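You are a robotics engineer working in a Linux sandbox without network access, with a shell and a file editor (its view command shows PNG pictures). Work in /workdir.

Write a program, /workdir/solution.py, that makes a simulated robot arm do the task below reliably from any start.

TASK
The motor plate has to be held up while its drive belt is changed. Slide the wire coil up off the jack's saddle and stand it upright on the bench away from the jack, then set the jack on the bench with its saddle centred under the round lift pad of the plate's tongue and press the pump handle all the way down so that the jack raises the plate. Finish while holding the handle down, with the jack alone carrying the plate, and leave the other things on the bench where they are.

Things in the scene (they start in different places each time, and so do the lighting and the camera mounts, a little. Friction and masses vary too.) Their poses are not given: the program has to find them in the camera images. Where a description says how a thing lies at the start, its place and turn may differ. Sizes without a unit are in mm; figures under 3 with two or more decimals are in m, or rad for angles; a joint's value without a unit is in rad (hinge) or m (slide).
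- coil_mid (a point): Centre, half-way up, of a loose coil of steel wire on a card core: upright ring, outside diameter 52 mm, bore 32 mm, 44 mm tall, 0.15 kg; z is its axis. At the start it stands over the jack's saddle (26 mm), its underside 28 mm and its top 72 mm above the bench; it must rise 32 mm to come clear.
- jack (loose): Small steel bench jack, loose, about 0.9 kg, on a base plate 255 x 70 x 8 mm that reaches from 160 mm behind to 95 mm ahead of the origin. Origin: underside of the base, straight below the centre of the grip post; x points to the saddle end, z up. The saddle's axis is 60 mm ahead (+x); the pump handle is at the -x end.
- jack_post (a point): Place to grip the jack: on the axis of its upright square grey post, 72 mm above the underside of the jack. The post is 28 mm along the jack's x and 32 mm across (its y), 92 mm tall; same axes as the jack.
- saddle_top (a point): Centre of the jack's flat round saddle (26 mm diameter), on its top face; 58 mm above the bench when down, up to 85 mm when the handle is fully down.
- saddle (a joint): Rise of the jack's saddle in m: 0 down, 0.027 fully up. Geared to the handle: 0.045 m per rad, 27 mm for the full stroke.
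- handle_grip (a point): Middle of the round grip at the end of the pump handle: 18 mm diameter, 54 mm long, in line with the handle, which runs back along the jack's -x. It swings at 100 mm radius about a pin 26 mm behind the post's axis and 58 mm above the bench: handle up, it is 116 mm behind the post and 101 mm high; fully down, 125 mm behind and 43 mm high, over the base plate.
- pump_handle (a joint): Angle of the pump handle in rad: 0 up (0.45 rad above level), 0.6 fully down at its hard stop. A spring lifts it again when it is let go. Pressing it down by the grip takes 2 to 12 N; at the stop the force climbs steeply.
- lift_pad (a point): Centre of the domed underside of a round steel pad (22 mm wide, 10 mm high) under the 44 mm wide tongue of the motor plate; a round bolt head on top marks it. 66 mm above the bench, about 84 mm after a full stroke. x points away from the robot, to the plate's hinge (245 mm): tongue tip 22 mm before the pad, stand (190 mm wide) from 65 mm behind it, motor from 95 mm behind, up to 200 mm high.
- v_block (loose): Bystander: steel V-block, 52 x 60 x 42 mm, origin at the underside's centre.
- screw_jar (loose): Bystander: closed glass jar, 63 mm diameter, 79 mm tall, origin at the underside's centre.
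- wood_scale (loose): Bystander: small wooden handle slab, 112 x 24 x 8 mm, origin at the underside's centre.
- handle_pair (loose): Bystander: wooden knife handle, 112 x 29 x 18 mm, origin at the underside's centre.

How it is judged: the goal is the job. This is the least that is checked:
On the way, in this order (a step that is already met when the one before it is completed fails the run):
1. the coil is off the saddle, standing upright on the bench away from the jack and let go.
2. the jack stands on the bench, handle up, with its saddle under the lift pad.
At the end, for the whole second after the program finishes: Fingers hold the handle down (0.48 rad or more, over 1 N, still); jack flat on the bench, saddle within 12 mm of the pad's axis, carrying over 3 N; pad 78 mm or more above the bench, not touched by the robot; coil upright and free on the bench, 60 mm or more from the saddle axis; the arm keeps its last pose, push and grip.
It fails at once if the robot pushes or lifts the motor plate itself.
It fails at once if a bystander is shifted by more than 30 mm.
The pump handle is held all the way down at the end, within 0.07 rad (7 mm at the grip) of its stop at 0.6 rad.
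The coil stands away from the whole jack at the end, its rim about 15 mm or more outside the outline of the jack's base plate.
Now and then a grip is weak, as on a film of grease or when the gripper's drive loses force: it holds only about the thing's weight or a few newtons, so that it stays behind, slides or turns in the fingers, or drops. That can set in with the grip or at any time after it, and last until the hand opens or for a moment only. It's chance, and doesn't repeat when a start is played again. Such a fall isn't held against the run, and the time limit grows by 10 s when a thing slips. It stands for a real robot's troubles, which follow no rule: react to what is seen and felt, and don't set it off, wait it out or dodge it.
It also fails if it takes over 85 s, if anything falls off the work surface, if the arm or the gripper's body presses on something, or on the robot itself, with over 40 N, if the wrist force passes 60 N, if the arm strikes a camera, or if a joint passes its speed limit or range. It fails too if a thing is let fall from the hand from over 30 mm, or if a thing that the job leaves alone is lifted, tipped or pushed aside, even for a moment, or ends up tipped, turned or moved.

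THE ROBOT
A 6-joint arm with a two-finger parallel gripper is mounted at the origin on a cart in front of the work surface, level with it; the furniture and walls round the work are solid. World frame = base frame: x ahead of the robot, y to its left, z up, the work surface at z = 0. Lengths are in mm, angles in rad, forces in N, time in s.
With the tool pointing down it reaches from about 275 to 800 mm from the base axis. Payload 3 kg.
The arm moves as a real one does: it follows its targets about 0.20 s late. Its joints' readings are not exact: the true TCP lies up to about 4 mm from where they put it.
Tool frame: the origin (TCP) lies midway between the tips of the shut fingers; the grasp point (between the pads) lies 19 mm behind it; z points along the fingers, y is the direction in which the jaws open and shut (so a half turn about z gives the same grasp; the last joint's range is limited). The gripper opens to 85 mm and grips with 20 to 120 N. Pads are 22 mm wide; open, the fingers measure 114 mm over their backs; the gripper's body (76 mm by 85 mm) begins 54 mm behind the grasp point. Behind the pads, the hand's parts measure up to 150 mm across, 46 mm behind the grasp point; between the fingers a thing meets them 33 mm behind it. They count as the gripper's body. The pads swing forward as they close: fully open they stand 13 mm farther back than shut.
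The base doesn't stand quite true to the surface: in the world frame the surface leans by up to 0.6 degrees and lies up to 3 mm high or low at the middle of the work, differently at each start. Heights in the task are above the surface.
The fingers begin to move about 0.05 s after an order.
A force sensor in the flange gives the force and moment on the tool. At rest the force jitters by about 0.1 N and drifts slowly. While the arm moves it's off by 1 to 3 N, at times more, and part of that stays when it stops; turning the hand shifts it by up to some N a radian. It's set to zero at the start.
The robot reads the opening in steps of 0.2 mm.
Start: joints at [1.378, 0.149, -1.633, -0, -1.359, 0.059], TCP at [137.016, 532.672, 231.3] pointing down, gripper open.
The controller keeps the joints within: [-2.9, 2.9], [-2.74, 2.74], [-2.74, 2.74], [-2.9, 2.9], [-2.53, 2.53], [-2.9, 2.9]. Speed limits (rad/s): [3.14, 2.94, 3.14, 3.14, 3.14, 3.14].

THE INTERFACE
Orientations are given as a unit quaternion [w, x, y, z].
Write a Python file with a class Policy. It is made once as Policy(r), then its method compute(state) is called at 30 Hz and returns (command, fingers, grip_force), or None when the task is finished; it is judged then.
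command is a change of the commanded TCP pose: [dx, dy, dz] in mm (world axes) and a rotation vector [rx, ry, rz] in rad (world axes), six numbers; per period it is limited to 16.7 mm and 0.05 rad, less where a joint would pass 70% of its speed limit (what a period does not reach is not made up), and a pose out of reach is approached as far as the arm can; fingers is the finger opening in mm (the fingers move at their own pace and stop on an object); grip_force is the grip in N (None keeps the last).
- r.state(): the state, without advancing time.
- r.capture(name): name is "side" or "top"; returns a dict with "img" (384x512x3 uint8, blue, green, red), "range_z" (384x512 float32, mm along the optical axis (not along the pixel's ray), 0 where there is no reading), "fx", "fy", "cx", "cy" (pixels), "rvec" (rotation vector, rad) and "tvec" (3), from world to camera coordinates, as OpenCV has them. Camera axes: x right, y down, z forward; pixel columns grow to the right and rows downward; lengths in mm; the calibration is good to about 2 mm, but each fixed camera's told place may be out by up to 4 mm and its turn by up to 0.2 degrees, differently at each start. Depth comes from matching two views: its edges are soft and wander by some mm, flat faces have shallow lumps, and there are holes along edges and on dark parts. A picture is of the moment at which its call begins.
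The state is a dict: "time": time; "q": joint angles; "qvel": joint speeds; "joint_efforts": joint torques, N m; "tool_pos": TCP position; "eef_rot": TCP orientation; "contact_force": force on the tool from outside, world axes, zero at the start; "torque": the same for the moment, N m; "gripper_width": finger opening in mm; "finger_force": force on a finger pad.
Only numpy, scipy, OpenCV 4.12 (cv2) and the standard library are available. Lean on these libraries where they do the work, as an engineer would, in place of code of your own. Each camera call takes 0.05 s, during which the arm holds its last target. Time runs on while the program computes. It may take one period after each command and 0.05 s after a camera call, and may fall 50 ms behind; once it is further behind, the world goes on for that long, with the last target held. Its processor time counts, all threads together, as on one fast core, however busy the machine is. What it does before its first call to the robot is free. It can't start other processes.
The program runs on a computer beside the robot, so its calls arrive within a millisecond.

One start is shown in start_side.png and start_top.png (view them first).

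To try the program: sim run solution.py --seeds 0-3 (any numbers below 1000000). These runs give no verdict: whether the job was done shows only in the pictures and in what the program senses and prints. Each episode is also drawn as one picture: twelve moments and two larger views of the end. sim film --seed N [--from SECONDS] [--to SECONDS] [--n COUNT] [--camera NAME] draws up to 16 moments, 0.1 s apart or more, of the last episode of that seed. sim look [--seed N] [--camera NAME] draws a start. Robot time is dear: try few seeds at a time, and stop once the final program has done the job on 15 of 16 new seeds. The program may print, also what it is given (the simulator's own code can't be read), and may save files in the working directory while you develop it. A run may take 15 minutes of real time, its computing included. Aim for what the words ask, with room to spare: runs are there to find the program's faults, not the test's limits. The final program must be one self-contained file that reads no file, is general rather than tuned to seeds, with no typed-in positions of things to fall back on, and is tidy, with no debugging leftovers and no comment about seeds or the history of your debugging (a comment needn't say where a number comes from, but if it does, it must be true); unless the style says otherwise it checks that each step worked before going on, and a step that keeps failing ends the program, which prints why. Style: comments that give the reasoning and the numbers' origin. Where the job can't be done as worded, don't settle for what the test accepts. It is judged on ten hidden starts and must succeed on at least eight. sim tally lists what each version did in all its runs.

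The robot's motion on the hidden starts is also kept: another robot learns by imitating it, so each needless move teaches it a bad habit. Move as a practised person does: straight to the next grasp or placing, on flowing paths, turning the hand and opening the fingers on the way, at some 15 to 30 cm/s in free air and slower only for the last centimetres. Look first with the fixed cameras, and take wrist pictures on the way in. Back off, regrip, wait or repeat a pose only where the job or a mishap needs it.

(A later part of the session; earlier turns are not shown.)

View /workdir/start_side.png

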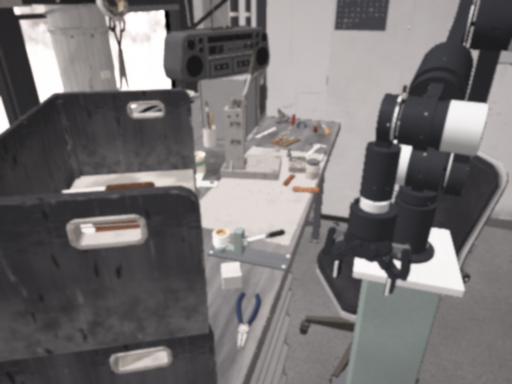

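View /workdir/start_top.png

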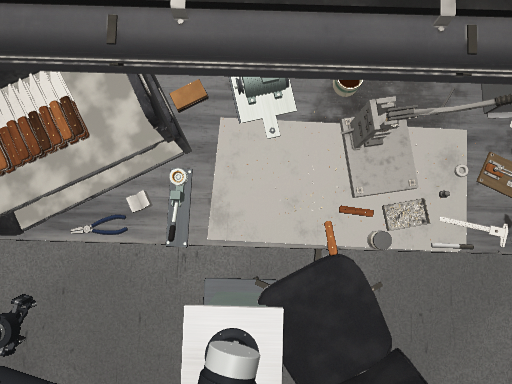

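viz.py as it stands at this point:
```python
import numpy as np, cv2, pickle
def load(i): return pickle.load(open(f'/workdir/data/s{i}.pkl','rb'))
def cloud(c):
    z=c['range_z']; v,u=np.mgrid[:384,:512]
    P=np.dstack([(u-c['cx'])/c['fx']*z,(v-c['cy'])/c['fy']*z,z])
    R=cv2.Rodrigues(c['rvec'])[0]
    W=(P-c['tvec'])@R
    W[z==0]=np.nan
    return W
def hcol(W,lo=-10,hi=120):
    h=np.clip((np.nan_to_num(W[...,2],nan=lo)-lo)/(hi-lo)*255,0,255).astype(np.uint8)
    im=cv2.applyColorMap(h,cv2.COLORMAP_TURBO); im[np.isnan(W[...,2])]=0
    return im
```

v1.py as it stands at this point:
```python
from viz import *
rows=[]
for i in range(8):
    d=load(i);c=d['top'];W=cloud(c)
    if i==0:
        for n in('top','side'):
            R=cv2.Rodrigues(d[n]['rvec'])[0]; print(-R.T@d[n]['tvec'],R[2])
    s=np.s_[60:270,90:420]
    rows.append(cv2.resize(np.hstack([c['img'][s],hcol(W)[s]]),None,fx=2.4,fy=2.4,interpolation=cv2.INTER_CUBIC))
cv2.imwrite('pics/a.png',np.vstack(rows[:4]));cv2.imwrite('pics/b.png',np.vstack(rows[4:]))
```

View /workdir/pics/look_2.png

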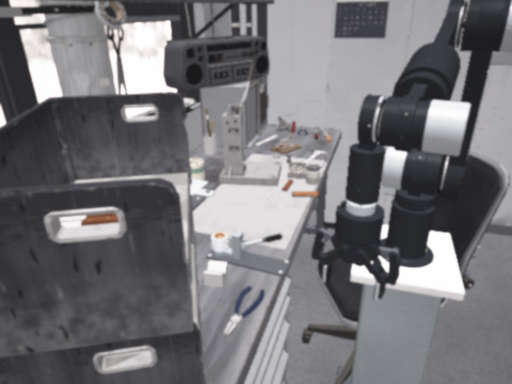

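```bash
cd /workdir; cat > v3.py <<'E'
from viz import *
def plot(P,ax,lo,hi,col,clo,chi,sc=1.):
    w=int((hi[0]-lo[0])*sc);h=int((hi[1]-lo[1])*sc)
    im=np.zeros((h,w,3),'u1')+255
    c=cv2.applyColorMap(np.clip((col-clo)/(chi-clo)*255,0,255).astype('u1')[:,None],cv2.COLORMAP_TURBO)[:,0]
    o=np.argsort(col)
    for p,k in zip(P[o],c[o]):
        cv2.circle(im,(int((p[ax[0]]-lo[0])*sc),int(h-(p[ax[1]]-lo[1])*sc)),1,tuple(map(int,k)),-1)
    for x in range(int(lo[0])//50*50,int(hi[0]),50): cv2.line(im,(int((x-lo[0])*sc),0),(int((x-lo[0])*sc),h),(150,)*3,1);cv2.putText(im,str(x),(int((x-lo[0])*sc),12),0,.4,(0,0,0))
    for y in range(int(lo[1])//50*50,int(hi[1]),50): cv2.line(im,(0,int(h-(y-lo[1])*sc)),(w,int(h-(y-lo[1])*sc)),(150,)*3,1);cv2.putText(im,str(y),(0,int(h-(y-lo[1])*sc)),0,.4,(0,0,0))
    return im
if __name__=='__main__':
  A=[];C=[]
  for i in (0,1,2):
    d=load(i)
    for n in('top','side'):
        W=cloud(d[n]).reshape(-1,3);W=W[np.isfinite(W[:,0])]
        a=1.378;R=np.array([[np.cos(a),np.sin(a),0],[-np.sin(a),np.cos(a),0],[0,0,1]])
        V=(W-d['state']['tool_pos'])@R.T
        A.append(V[(V[:,0]>-650)&(V[:,0]<150)&(abs(V[:,1]-30)<170)&(V[:,2]>-30)&(V[:,2]<800)])
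        C.append(W[(W[:,0]>380)&(W[:,0]<900)&(W[:,1]>100)&(W[:,1]<600)&(W[:,2]>110)&(W[:,2]<900)])
  A=np.vstack(A);C=np.vstack(C)
  a=np.hstack([plot(A,(1,2),(-200,-50),(250,750),A[:,0],-300,100),plot(A,(0,2),(-650,-50),(150,750),A[:,1],-150,200)])
  b=np.hstack([plot(C,(0,1),(350,50),(950,850),C[:,2],100,700),plot(C,(0,2),(350,50),(1000,850),-C[:,1],-600,-100)])
  cv2.imwrite('pics/a.png',np.vstack([a,b]))
E
python3 v3.py
```

View /workdir/pics/a.png

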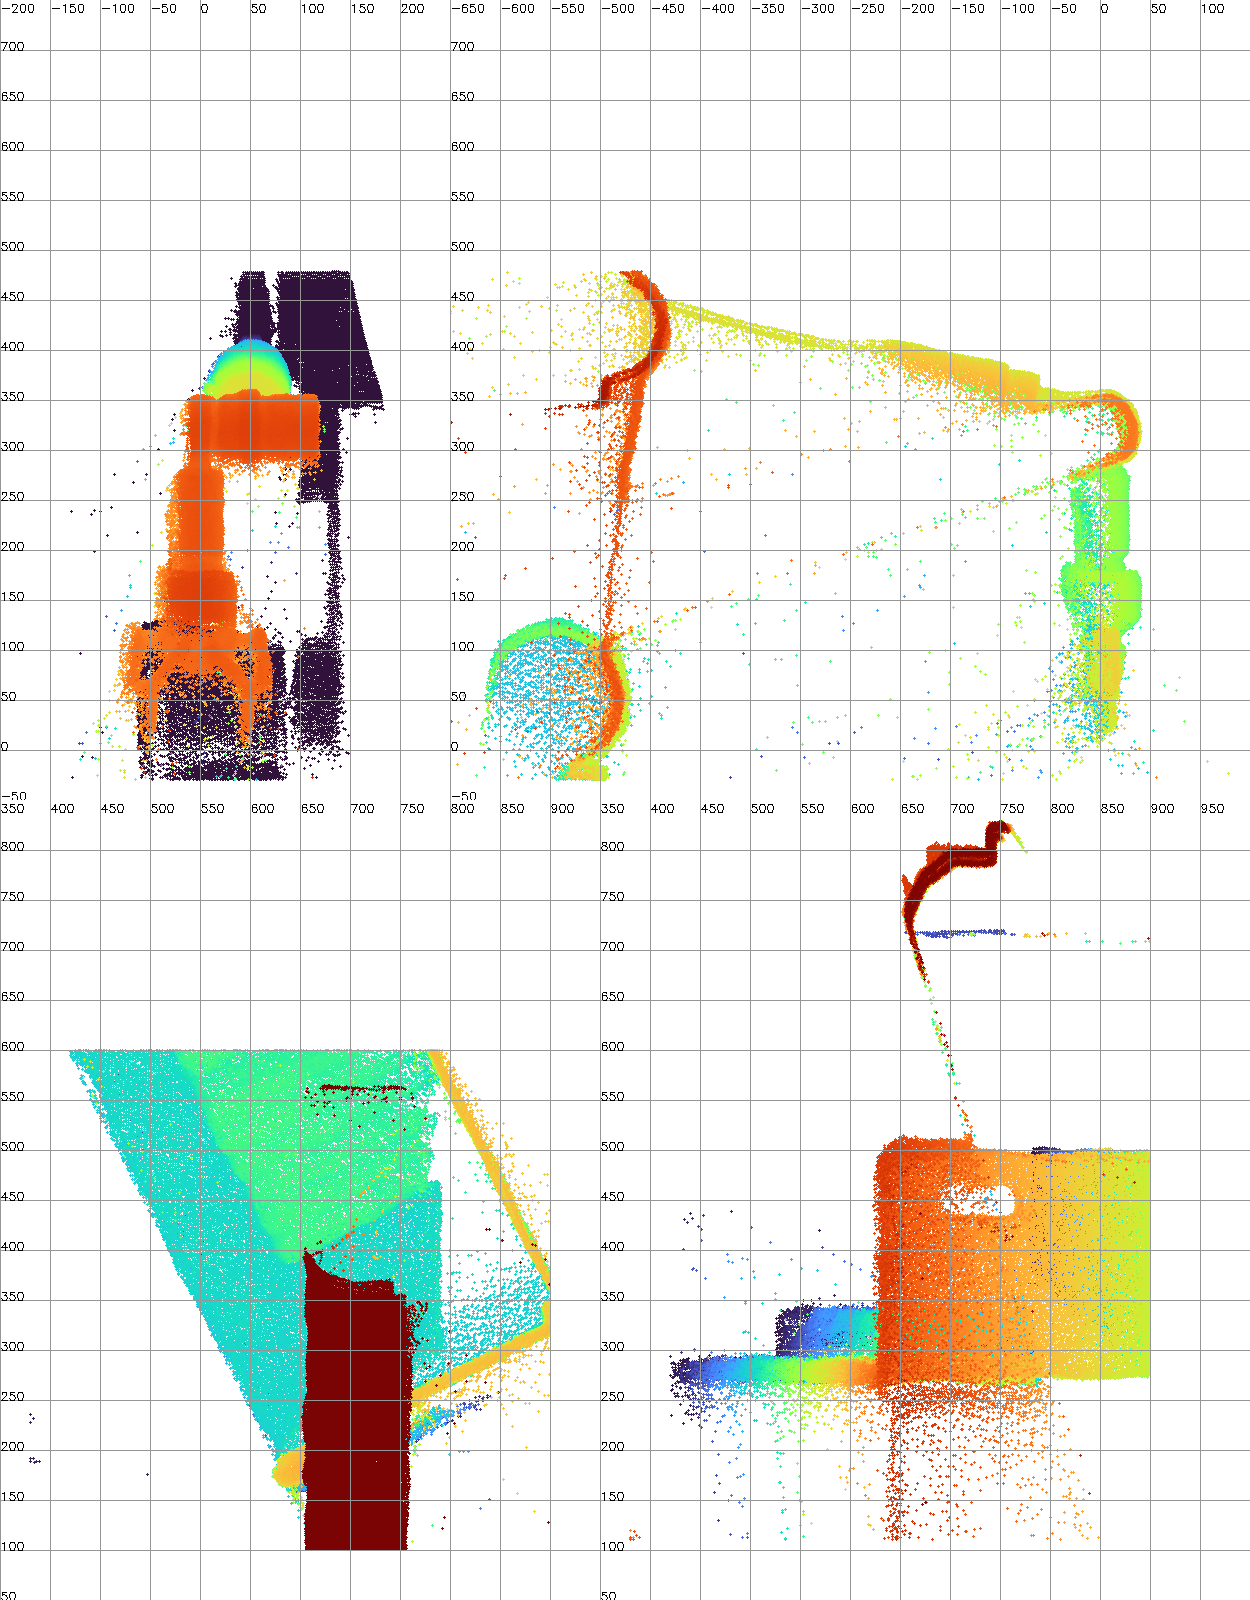

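```bash
cd /workdir; rm pics/look_*; for s in $(seq 100 129); do sim look --seed $s --camera top >/dev/null; done; python3 - <<'E'
import cv2,glob,numpy as np
f=sorted(glob.glob('pics/look_*'),key=lambda s:int(s.split('_')[1][:-4]));print(len(f))
im=[cv2.resize(cv2.imread(x)[70:270,120:360],None,fx=1.35,fy=1.35,interpolation=cv2.INTER_CUBIC) for x in f]
cv2.imwrite('pics/a.png',np.vstack([np.hstack(im[i:i+6]) for i in range(0,30,6)]))
E
```

View /workdir/pics/a.png

```text
30
```

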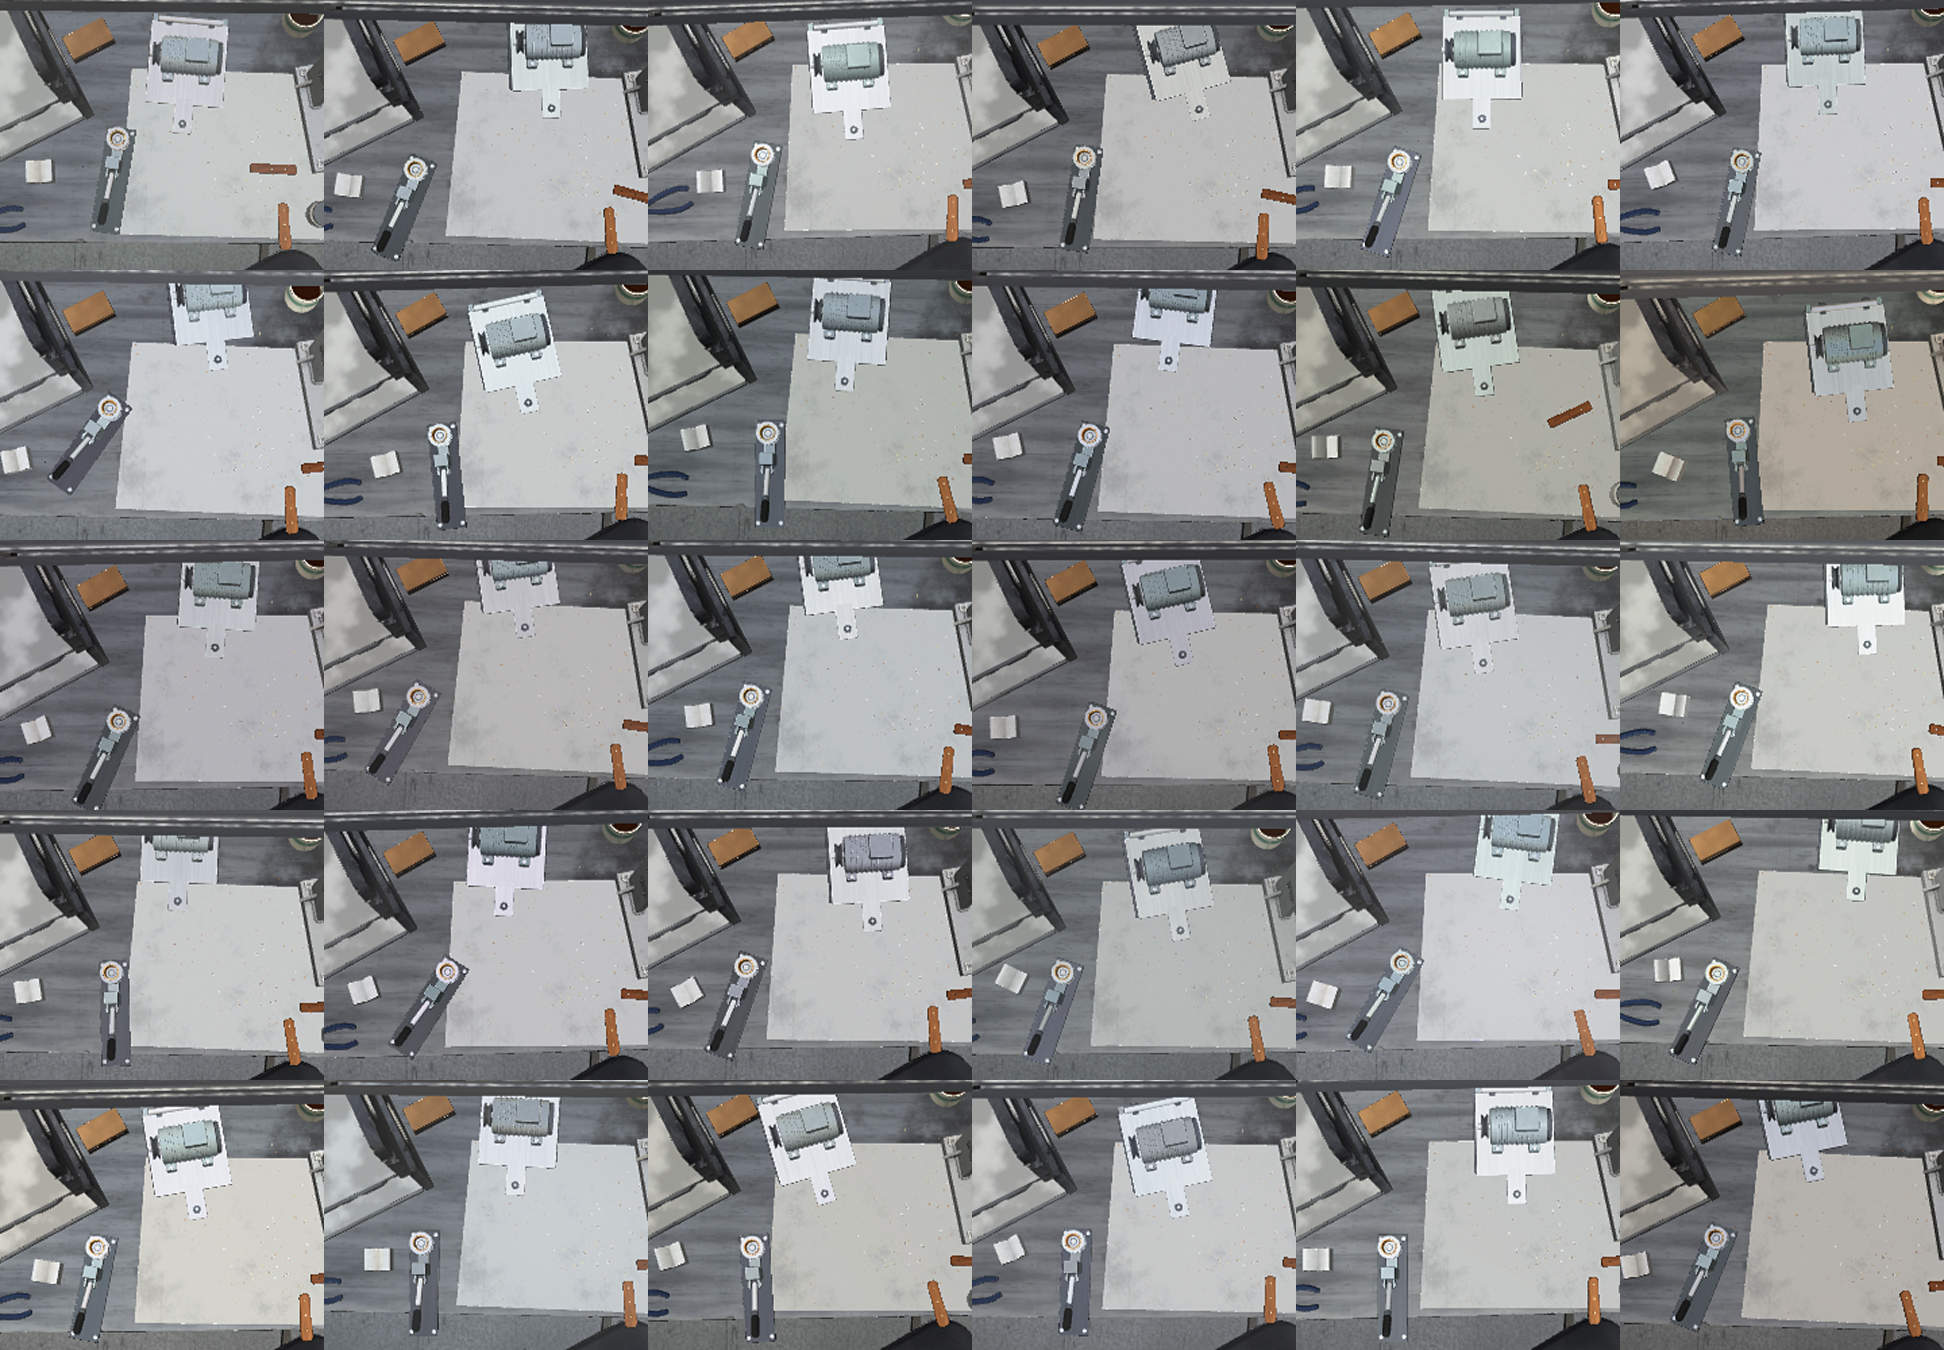

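```bash
cd /workdir; rm pics/look_*; cat > per.py <<'E'
import cv2
import numpy as np
from scipy import ndimage, optimize
from scipy.spatial.transform import Rotation

CELL = 4.0
MAP_X, MAP_Y = np.arange(240.0, 840.0, CELL), np.arange(-440.0, 480.0, CELL)
GRID = np.stack(np.meshgrid(MAP_X, MAP_Y, indexing="ij"), -1)

def turn(yaw):
    c, s = np.cos(yaw), np.sin(yaw)
    return np.array([[c, -s], [s, c]])

def place(pose, xy):
    return np.asarray(xy, float) @ turn(pose[2]).T + pose[:2]

def at_height(xy, z):
    xy = np.asarray(xy, float)
    return np.concatenate([xy, np.broadcast_to(z, xy.shape[:-1])[..., None]], -1)

class View:
    def __init__(self, shot):
        self.bgr = shot["img"]
        self.grey = cv2.cvtColor(self.bgr, cv2.COLOR_BGR2GRAY).astype(np.float32)
        self.depth = shot["range_z"]
        self.rot = cv2.Rodrigues(np.asarray(shot["rvec"], float))[0]
        self.eye = -self.rot.T @ np.asarray(shot["tvec"], float)
        self.focal = np.array([shot["fx"], shot["fy"]])
        self.centre = np.array([shot["cx"], shot["cy"]])
    def pixel(self, points):
        p = (points - self.eye) @ self.rot.T
        return p[..., :2] / p[..., 2:] * self.focal + self.centre
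    def ray(self, pixels):
        return at_height((pixels - self.centre) / self.focal, 1.0) @ self.rot
    def on_level(self, pixels, z):
        ray = self.ray(pixels)
        return (self.eye + ray * ((z - self.eye[2]) / ray[..., 2:]))[..., :2]
    def sample(self, image, points):
        uv = self.pixel(points).astype(np.float32)
        return cv2.remap(image, uv, None, cv2.INTER_LINEAR, borderMode=cv2.BORDER_REPLICATE)
    def survey(self):
        rows, cols = self.depth.shape
        pix = np.stack(np.meshgrid(np.arange(cols), np.arange(rows)), -1)
        near = ndimage.distance_transform_edt(self.depth == 0, return_distances=False, return_indices=True)
        depth = cv2.medianBlur(self.depth[tuple(near)], 3)
        self.cloud = self.eye + self.ray(pix) * depth[..., None]
        p = self.cloud[::3, ::3].reshape(-1, 3)
        p = p[(np.hypot(p[:, 0], p[:, 1]) < 850) & (p[:, 0] > 275) & (abs(p[:, 2]) < 25)]
        a = at_height(p[:, :2], 1.0)
        plane = np.array([0, 0, np.median(p[:, 2])])
        for band in (10, 6, 5, 4):
            k = abs(a @ plane - p[:, 2]) < band
            plane = np.linalg.lstsq(a[k], p[k, 2], rcond=None)[0]
        self.plane = plane
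        self.height = (self.cloud[..., 2] - self.cloud[..., :2] @ plane[:2] - plane[2]).astype(np.float32)

def find_shape(view, level, shape, reach):
    relief = np.clip(view.sample(view.height, at_height(GRID, level)), 0, 120)
    n = int(reach / CELL)
    patch = np.stack(np.meshgrid(*[np.arange(-n, n + 1) * CELL] * 2, indexing="ij"), -1)
    relief = cv2.copyMakeBorder(relief, n, n, n, n, cv2.BORDER_CONSTANT, value=0)
    best = (np.inf, None)
    def go(yaws,best):
      for yaw in yaws:
        local = patch @ turn(yaw)
        h, mask = shape(local[..., 0], local[..., 1])
        cost = cv2.matchTemplate(relief, h.astype(np.float32), cv2.TM_SQDIFF, mask=mask.astype(np.float32)) / mask.sum()
        i = np.unravel_index(np.argmin(cost), cost.shape)
        if cost[i] < best[0]:
            best = (cost[i], np.append(GRID[i], yaw))
      return best
    best=go(np.radians(np.arange(-80, 81, 8)),best)
    best=go(best[1][2]+np.radians([-4,-2,2,4]),best)
    return best[1], np.sqrt(best[0])

def jack_shape(x, y):
    h = np.where((abs(y) < 35) & (x > -160) & (x < 95), 8.0, 0)
    h = np.where((abs(y) < 9) & (x > -140) & (x < -14), 67 + (-26 - x) * 0.48, h)
    h = np.where((abs(y) < 12) & (x > 0) & (x < 50), 40, h)
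    h = np.where(np.hypot(x - 60, y) < 24, 65, h)
    h = np.where((abs(x) < 15) & (abs(y) < 17), 92, h)
    return h, (abs(y) < 45) & (x > -150) & (x < 100)

def tongue_shape(x, y):
    h = np.where((abs(y) < 22) & (x > -22) | (abs(y) < 85) & (x > 65), 86.0, 0)
    return h, (abs(y) < 75) & (x > -45) & (x < 85)
E
cat > t1.py <<'E'
from per import *
from viz import load
import time
rows=[];J=[]
for i in range(8):
    t=time.time();v=View(load(i)['top']);v.survey();t1=time.time()
    j,e=find_shape(v,75,jack_shape,160);t2=time.time()
    p,e2=find_shape(v,86,tongue_shape,115)
    print(i,v.plane.round(4),j.round(2),round(e,1),p.round(2),round(e2,1),t1-t,t2-t1,time.time()-t2, np.median(v.sample(v.height,at_height(place(p,np.mgrid[15:50:4,-10:11:4].transpose(1,2,0)),86))))
    g=np.mgrid[120:-50:-.5,100:-100:-.5].transpose(1,2,0)
    rows.append(v.sample(v.bgr,at_height(place(p,g),86)))
    g=np.mgrid[110:-180:-.5,100:-100:-.5].transpose(1,2,0)
    J.append(v.sample(v.bgr,at_height(place(j,g),8)))
cv2.imwrite('pics/a.png',np.vstack([np.hstack(rows[:4]),np.hstack(rows[4:]),np.hstack(J[:4]),np.hstack(J[4:])]))
E
python3 t1.py
```

View /workdir/pics/a.png

```text
0 [8.000e-04 5.200e-03 9.647e+00] [ 4.92e+02  1.80e+02 -1.40e-01] 16.1 [ 6.8e+02 -7.6e+01 -7.0e-02] 21.2 0.060639142990112305 0.15014028549194336 0.13094067573547363 86.068405
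1 [-1.160e-02  1.500e-03  5.306e+00] [ 4.56e+02  1.48e+02 -3.50e-01] 17.8 [ 6.2e+02 -8.8e+01  1.4e-01] 19.4 0.03589582443237305 0.151123046875 0.132188081741333 84.50264
2 [0.0035 0.0065 2.8039] [476.   172.    -0.59] 17.2 [ 6.32e+02 -7.60e+01 -1.00e-01] 20.9 0.05067300796508789 0.1512606143951416 0.15190625190734863 83.83042
3 [ 0.0075 -0.0008 -0.3176] [440.   140.    -0.52] 15.4 [ 6.36e+02 -1.00e+02  1.00e-01] 20.1 0.0507659912109375 0.2197093963623047 0.17883872985839844 81.96536
4 [-0.0079 -0.0027 -0.464 ] [472.   144.    -0.52] 16.6 [ 6.40e+02 -1.24e+02 -7.00e-02] 19.3 0.04970598220825195 0.22381353378295898 0.14643526077270508 85.407585
5 [-8.0000e-04  7.9000e-03 -3.4575e+00] [444.   140.    -0.59] 15.6 [ 6.08e+02 -6.40e+01  1.40e-01] 22.1 0.05276632308959961 0.1701648235321045 0.13318371772766113 81.42502
6 [-6.40000e-03 -6.00000e-04  1.18545e+01] [ 5.40e+02  1.08e+02 -4.20e-01] 18.1 [ 6.68e+02 -6.40e+01  3.00e-02] 22.3 0.04348587989807129 0.16280245780944824 0.1422257423400879 83.414764
7 [ 0.0082  0.0061 -1.8457] [ 4.56e+02  1.76e+02 -7.00e-02] 16.7 [ 5.76e+02 -8.00e+00 -3.00e-02] 18.4 0.03817558288574219 0.16939759254455566 0.1356346607208252 84.100784
```

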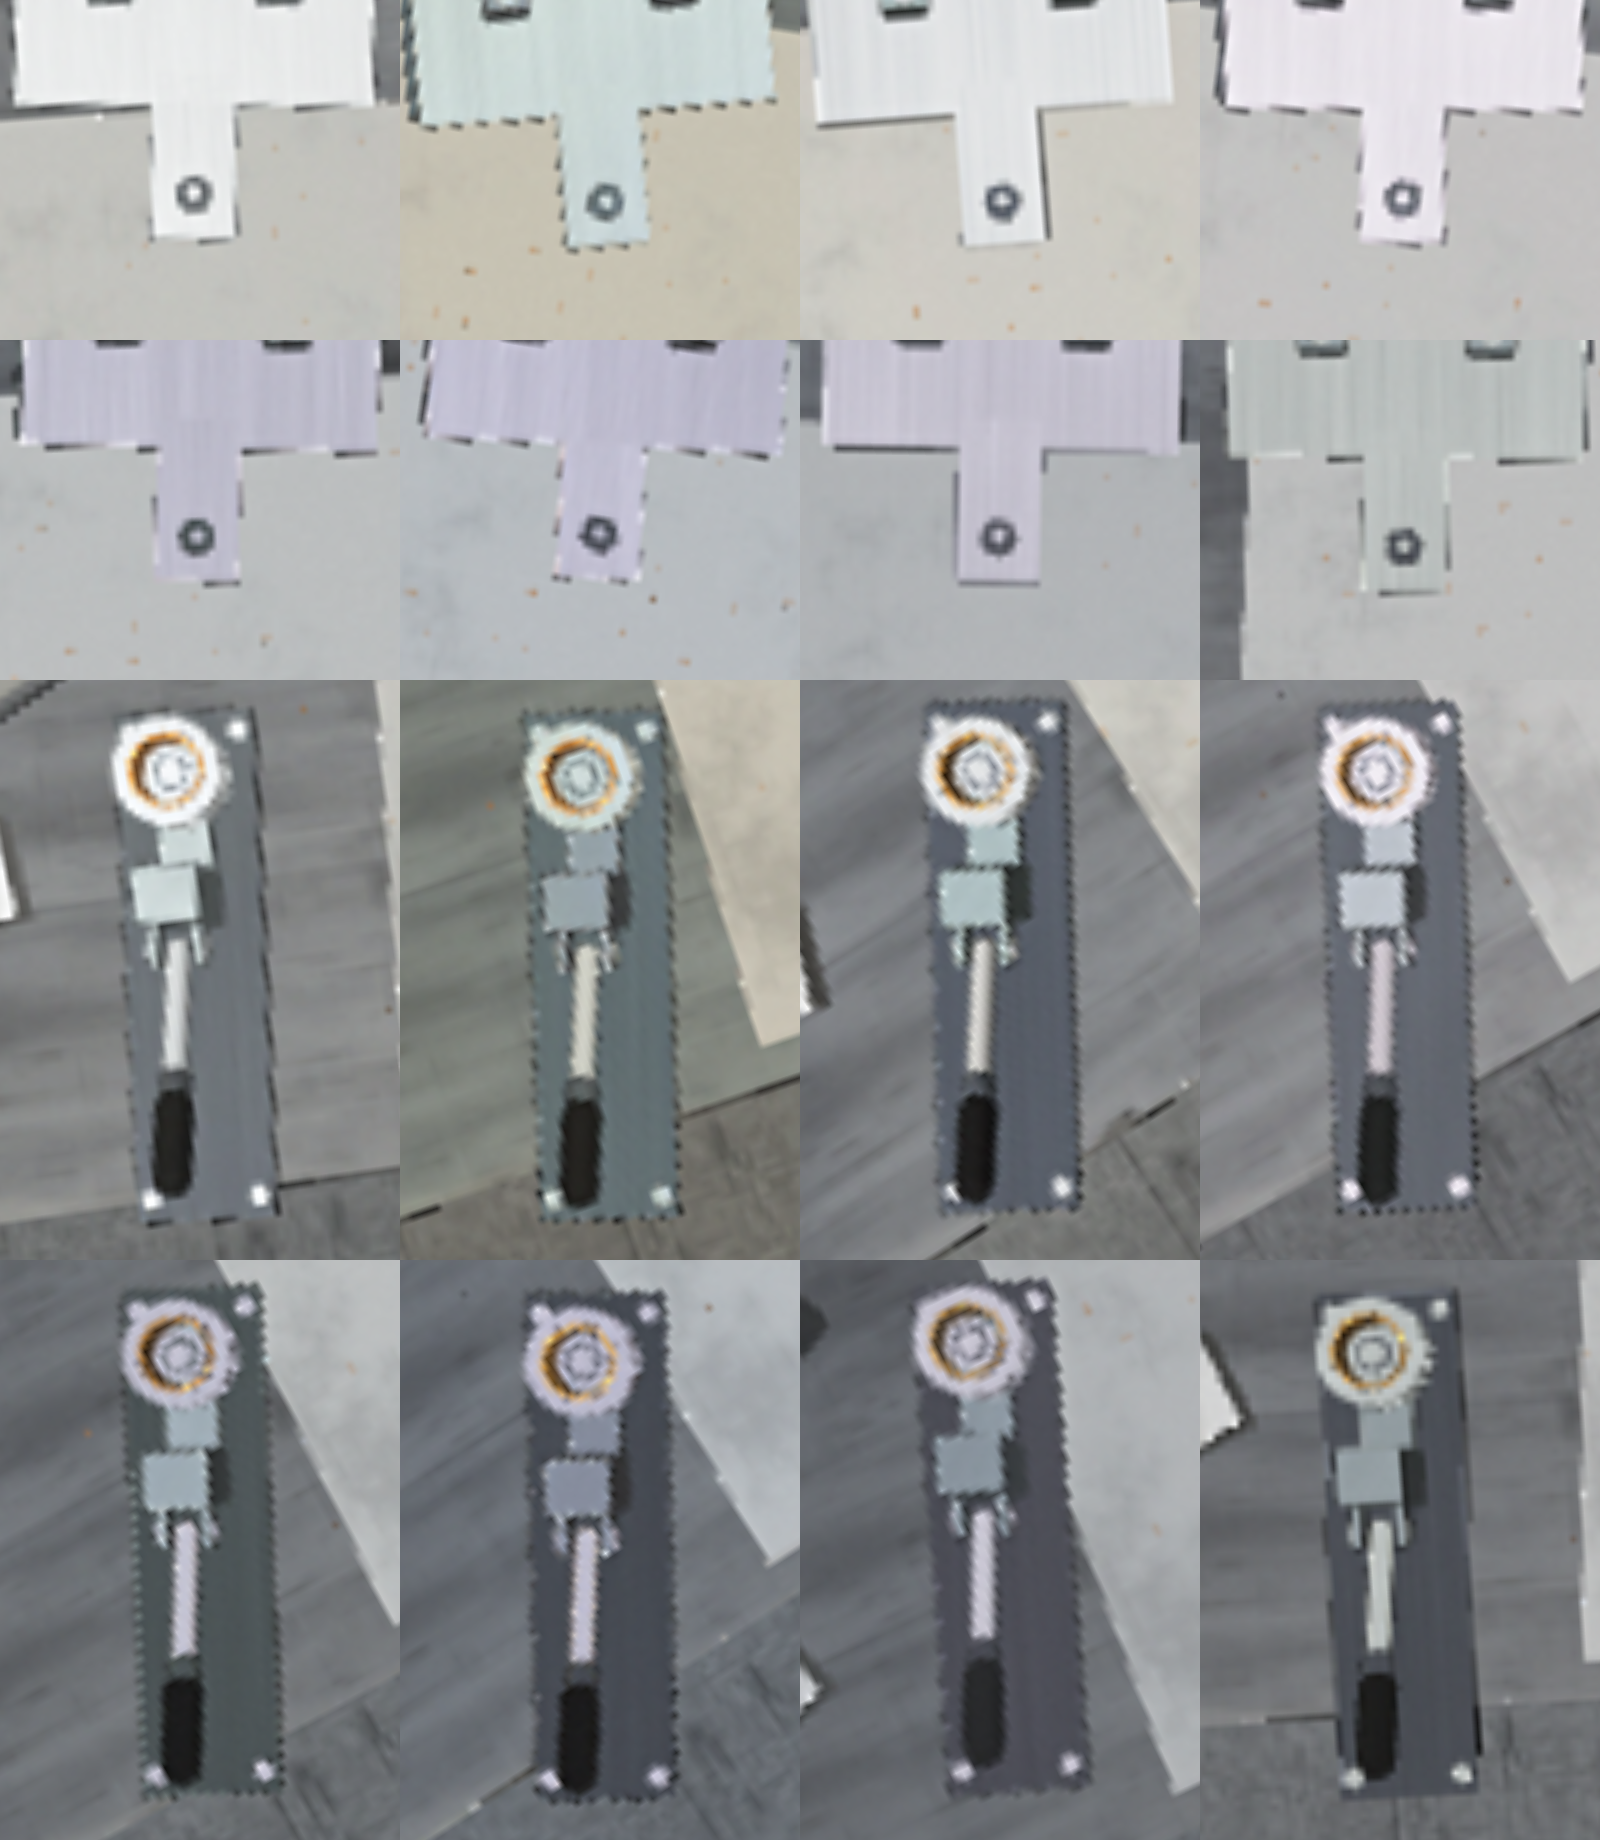

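```bash
cd /workdir; cat >> per.py <<'E'

def box(x0, x1, half, z0, z1):
    return np.array([(x, y, z) for x in (x0, x1) for y in (-half, half) for z in (z0, z1)], float)

def disc(x, y, radius, *levels):
    a = np.linspace(0, 2 * np.pi, 20, endpoint=False)
    return np.vstack([at_height(np.c_[x + radius * np.cos(a), y + radius * np.sin(a)], z) for z in levels])

def handle_piece(r0, r1, radius):
    along, up = np.array([-np.cos(.45), 0, np.sin(.45)]), np.array([np.sin(.45), 0, np.cos(.45)])
    ring = disc(0, 0, radius, 0)
    ring = ring[:, :1] * up + ring[:, 1:2] * [0, 1, 0]
    return np.vstack([[-26, 0, 58] + r * along + ring for r in (r0, r1)])

BASE = [(box(-160, 95, 35, 8, 8), 85)] + [(disc(x, y, 5, 10), 200) for x in (-150, 85) for y in (-27, 27)] + [(box(14, 50, 12, 22, 22), 150)]
BARE=[(disc(60,0,20,28),150),(disc(60,0,13,58),200)]
COIL=[(disc(0,0,26,0,44),190),(disc(0,0,26,44),210),(disc(0,0,19,44),120),(disc(0,0,15,44),160)]
UPPER = [(handle_piece(0, 70, 6), 195), (box(-14, 14, 16, 8, 92), 60), (box(-14, 14, 16, 92, 92), 160), (handle_piece(76, 124, 9), 30)]
BOLT=[(box(-18,18,17,84,84),200),(disc(0,0,9,87),80),(disc(0,0,3,88),200)]

def fit(view, parts, pose, level, turning=True, hidden=None, dbg=None):
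    pose = np.array(pose, float)
    res, fine = 1.5, 3
    corners = np.vstack([p for p, _ in parts])
    lo, hi = corners[:, :2].min(0) - 25, corners[:, :2].max(0) + 25
    local = np.stack(np.meshgrid(np.arange(lo[0], hi[0], res), np.arange(lo[1], hi[1], res)), -1)
    rows, cols = local.shape[:2]
    for blur in (3.0, 1.5):
        canvas = np.zeros((rows * fine, cols * fine), np.uint8)
        for points, grey in parts:
            seen = view.on_level(view.pixel(at_height(place(pose, points[:, :2]), points[:, 2])), level)
            cell = (((seen - pose[:2]) @ turn(pose[2]) - lo) / res + 0.5) * fine - 0.5
            cv2.fillConvexPoly(canvas, cv2.convexHull(np.round(cell * 16).astype(np.int32)), grey, shift=4)
        cover = cv2.resize((canvas > 0).astype(np.float32), (cols, rows), interpolation=cv2.INTER_AREA)
        canvas[canvas == 0] = parts[0][1]
        model = cv2.resize(canvas, (cols, rows), interpolation=cv2.INTER_AREA).astype(np.float32)
        world = at_height(place(pose, local), level)
        photo = view.sample(view.grey, world)
        mask = cv2.erode((cover > 0.5).astype(np.uint8), np.ones((3, 3)))
        if hidden is not None:
            mask &= view.sample(hidden, world) == 0
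        model, photo = (cv2.GaussianBlur(a, (0, 0), blur / res) for a in (model, photo))
        if dbg is not None: dbg.append(np.hstack([model.T*(.5+.5*mask.T),photo.T])[::-1])
        score, warp = cv2.findTransformECC(photo, model, np.eye(2, 3, dtype=np.float32), cv2.MOTION_EUCLIDEAN if turning else cv2.MOTION_TRANSLATION, (3, 25, 1e-4), mask, 1)
        back = cv2.invertAffineTransform(warp)
        pose = np.append(place(pose, lo + res * (back @ np.append(-lo / res, 1))), pose[2] + np.arctan2(back[1, 0], back[0, 0]))
    return pose, score
E
cat > t1.py <<'E'
from per import *
from viz import load
import time
np.set_printoptions(suppress=True,precision=2)
D=[]
for i in range(8):
  for n in('top','top2'):
    v=View(load(i)[n]);v.survey()
    j,e=find_shape(v,75,jack_shape,160)
    p,e2=find_shape(v,86,tongue_shape,115)
    t=time.time();d=[]
    parts=BASE+[(a+[60,0,28],g) for a,g in COIL]+UPPER
    j2,s=fit(v,parts,j,50,dbg=d);t=time.time()-t
    j3,s3=fit(v,parts,j2,50,dbg=d)
    c,sc=fit(v,[(a+[0,0,28],g) for a,g in COIL],np.append(place(j2,[60,0]),0),72,False)
    p2,sp=fit(v,BOLT,p,86,False)
    print(i,j2,np.degrees(j2[2]).round(1),round(s,2),j3-j2,c[:2]-place(j2,[60,0]),round(sc,2),p2,round(sp,2),round(t,3))
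  D.append(d[-1])
cv2.imwrite('pics/a.png',cv2.resize(np.vstack([np.hstack(D[:4]),np.hstack(D[4:])]),None,fx=2.5,fy=2.5))
E
python3 t1.py
```

View /workdir/pics/a.png

```text
Traceback (most recent call last):
  File "/workdir/t1.py", line 15, in <module>
    c,sc=fit(v,[(a+[0,0,28],g) for a,g in COIL],np.append(place(j2,[60,0]),0),72,False)
         ~~~^^^^^^^^^^^^^^^^^^^^^^^^^^^^^^^^^^^^^^^^^^^^^^^^^^^^^^^^^^^^^^^^^^^^^^^^^^^
  File "/workdir/per.py", line 130, in fit
    score, warp = cv2.findTransformECC(photo, model, np.eye(2, 3, dtype=np.float32), cv2.MOTION_EUCLIDEAN if turning else cv2.MOTION_TRANSLATION, (3, 25, 1e-4), mask, 1)
                  ~~~~~~~~~~~~~~~~~~~~^^^^^^^^^^^^^^^^^^^^^^^^^^^^^^^^^^^^^^^^^^^^^^^^^^^^^^^^^^^^^^^^^^^^^^^^^^^^^^^^^^^^^^^^^^^^^^^^^^^^^^^^^^^^^^^^^^^^^^^^^^^^^^^^^^^
cv2.error: OpenCV(4.12.0) /io/opencv/modules/video/src/ecc.cpp:589: error: (-7:Iterations do not converge) The algorithm stopped before its convergence. The correlation is going to be minimized. Images may be uncorrelated or non-overlapped in function 'findTransformECC'
```

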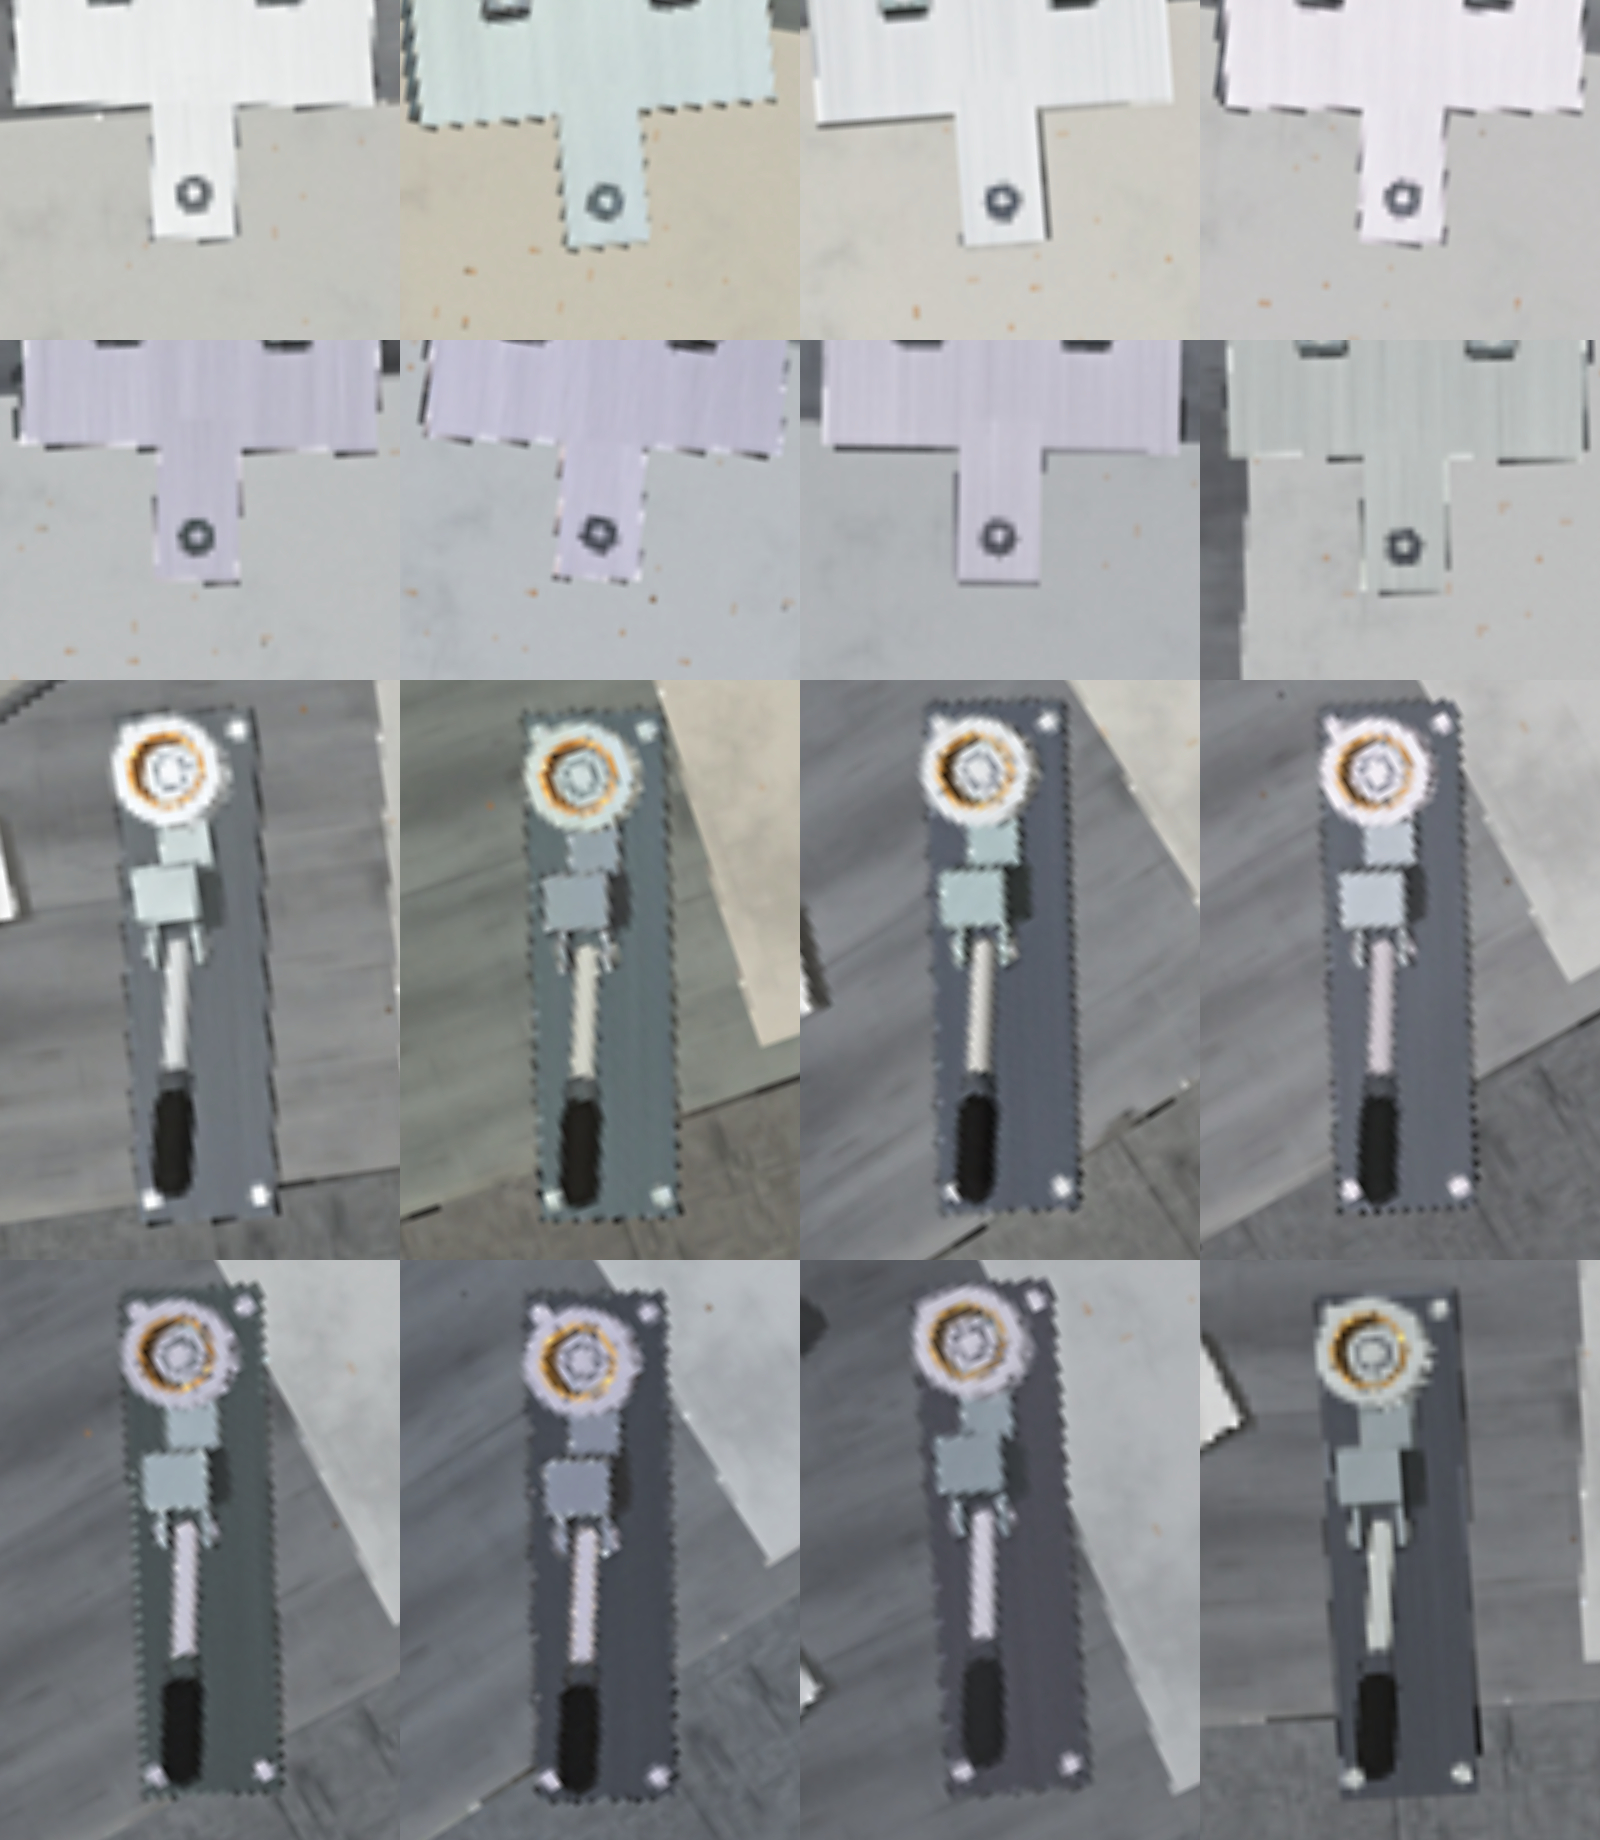

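```bash
cd /workdir; cat >> per.py <<'E'

def find_ring(view, image, near, level, inner, outer, search):
    n = int(outer + 6)
    patch = np.stack(np.meshgrid(*[np.arange(-n - search, n + search + 1.0)] * 2, indexing="ij"), -1) + near
    r = np.hypot(*np.mgrid[-n:n + 1, -n:n + 1])
    ring = cv2.GaussianBlur(((r >= inner) & (r <= outer)).astype(np.float32), (0, 0), 1.5)
    match = cv2.matchTemplate(view.sample(image, at_height(patch, level)), ring, cv2.TM_CCOEFF_NORMED)
    peak = np.clip(match - 0.85 * match.max(), 0, None)
    labels = ndimage.label(peak)[0]
    return near - search + np.array(ndimage.center_of_mass(peak, labels, labels.flat[np.argmax(match)])), match.max()
E
sed -i 's/^    c,sc=fit.*/    c,sc=find_ring(v,v.bgr[...,2].astype("f4")-v.bgr[...,0],place(j2,[60,0]),71,15,19,10)/; s/^    p2,sp=.*/    p2,sp=find_ring(v,-v.grey,p[:2],87,3,9,12)/' t1.py; sed -i 's/(abs(y) < 85) & (x > 65)/(abs(y) < 88) \& (x > 45)/; s/86.0, 0)/84.0, 0)/' per.py; python3 t1.py
```

View /workdir/pics/a.png

```text
0 [493.03 184.49  -0.09] -5.1 0.9 [-0.01 -0.   -0.  ] [-0.86 -1.17] 0.89 [703.08 -74.39] 0.95 0.034
0 [493.02 184.49  -0.09] -5.1 0.9 [-0.01 -0.01 -0.  ] [-0.85 -1.17] 0.89 [703.08 -74.39] 0.95 0.021
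1 [457.3  148.64  -0.32] -18.1 0.92 [-0. -0. -0.] [-1.06 -0.87] 0.91 [639.18 -87.72] 0.96 0.032
1 [457.3  148.65  -0.32] -18.1 0.92 [-0. -0.  0.] [-1.06 -0.87] 0.91 [639.19 -87.73] 0.96 0.031
2 [480.55 170.41  -0.56] -31.9 0.9 [-0.02  0.   -0.  ] [-1.35 -1.38] 0.91 [650.94 -78.99] 0.97 0.03
2 [480.55 170.42  -0.56] -31.9 0.9 [-0.01 -0.01 -0.  ] [-1.34 -1.38] 0.91 [650.94 -78.99] 0.97 0.036
3 [445.14 140.45  -0.48] -27.7 0.91 [-0.01 -0.   -0.  ] [-1.06 -1.1 ] 0.91 [656.68 -98.98] 0.96 0.029
3 [445.14 140.45  -0.48] -27.7 0.91 [-0.01 -0.   -0.  ] [-1.06 -1.1 ] 0.91 [656.68 -98.98] 0.96 0.033
4 [474.99 143.85  -0.48] -27.6 0.93 [-0.01  0.   -0.  ] [-0.49 -0.53] 0.89 [ 661.54 -123.59] 0.97 0.031
4 [474.99 143.86  -0.48] -27.6 0.93 [-0.01  0.   -0.  ] [-0.49 -0.53] 0.89 [ 661.54 -123.59] 0.97 0.03
5 [444.41 140.86  -0.57] -32.4 0.93 [-0. -0. -0.] [-1.27 -0.46] 0.89 [630.63 -60.2 ] 0.97 0.033
5 [444.42 140.86  -0.57] -32.4 0.93 [-0. -0. -0.] [-1.28 -0.45] 0.89 [630.65 -60.21] 0.97 0.034
6 [545.76 108.65  -0.35] -19.9 0.94 [ 0.08 -0.04 -0.  ] [-0.65 -0.51] 0.89 [689.23 -62.32] 0.96 0.029
6 [545.85 108.62  -0.35] -19.9 0.94 [-0.01  0.   -0.  ] [-0.77 -0.49] 0.9 [689.24 -62.31] 0.97 0.034
7 [456.97 178.97  -0.02] -1.1 0.93 [-0.02 -0.   -0.  ] [-0.8  -0.88] 0.92 [592.45 -10.42] 0.96 0.031
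7 [456.97 178.97  -0.02] -1.1 0.93 [-0.02 -0.   -0.  ] [-0.8  -0.87] 0.92 [592.46 -10.41] 0.96 0.03
[ WARN:0@10.337] global loadsave.cpp:1063 imwrite_ Unsupported depth image for selected encoder is fallbacked to CV_8U.
```

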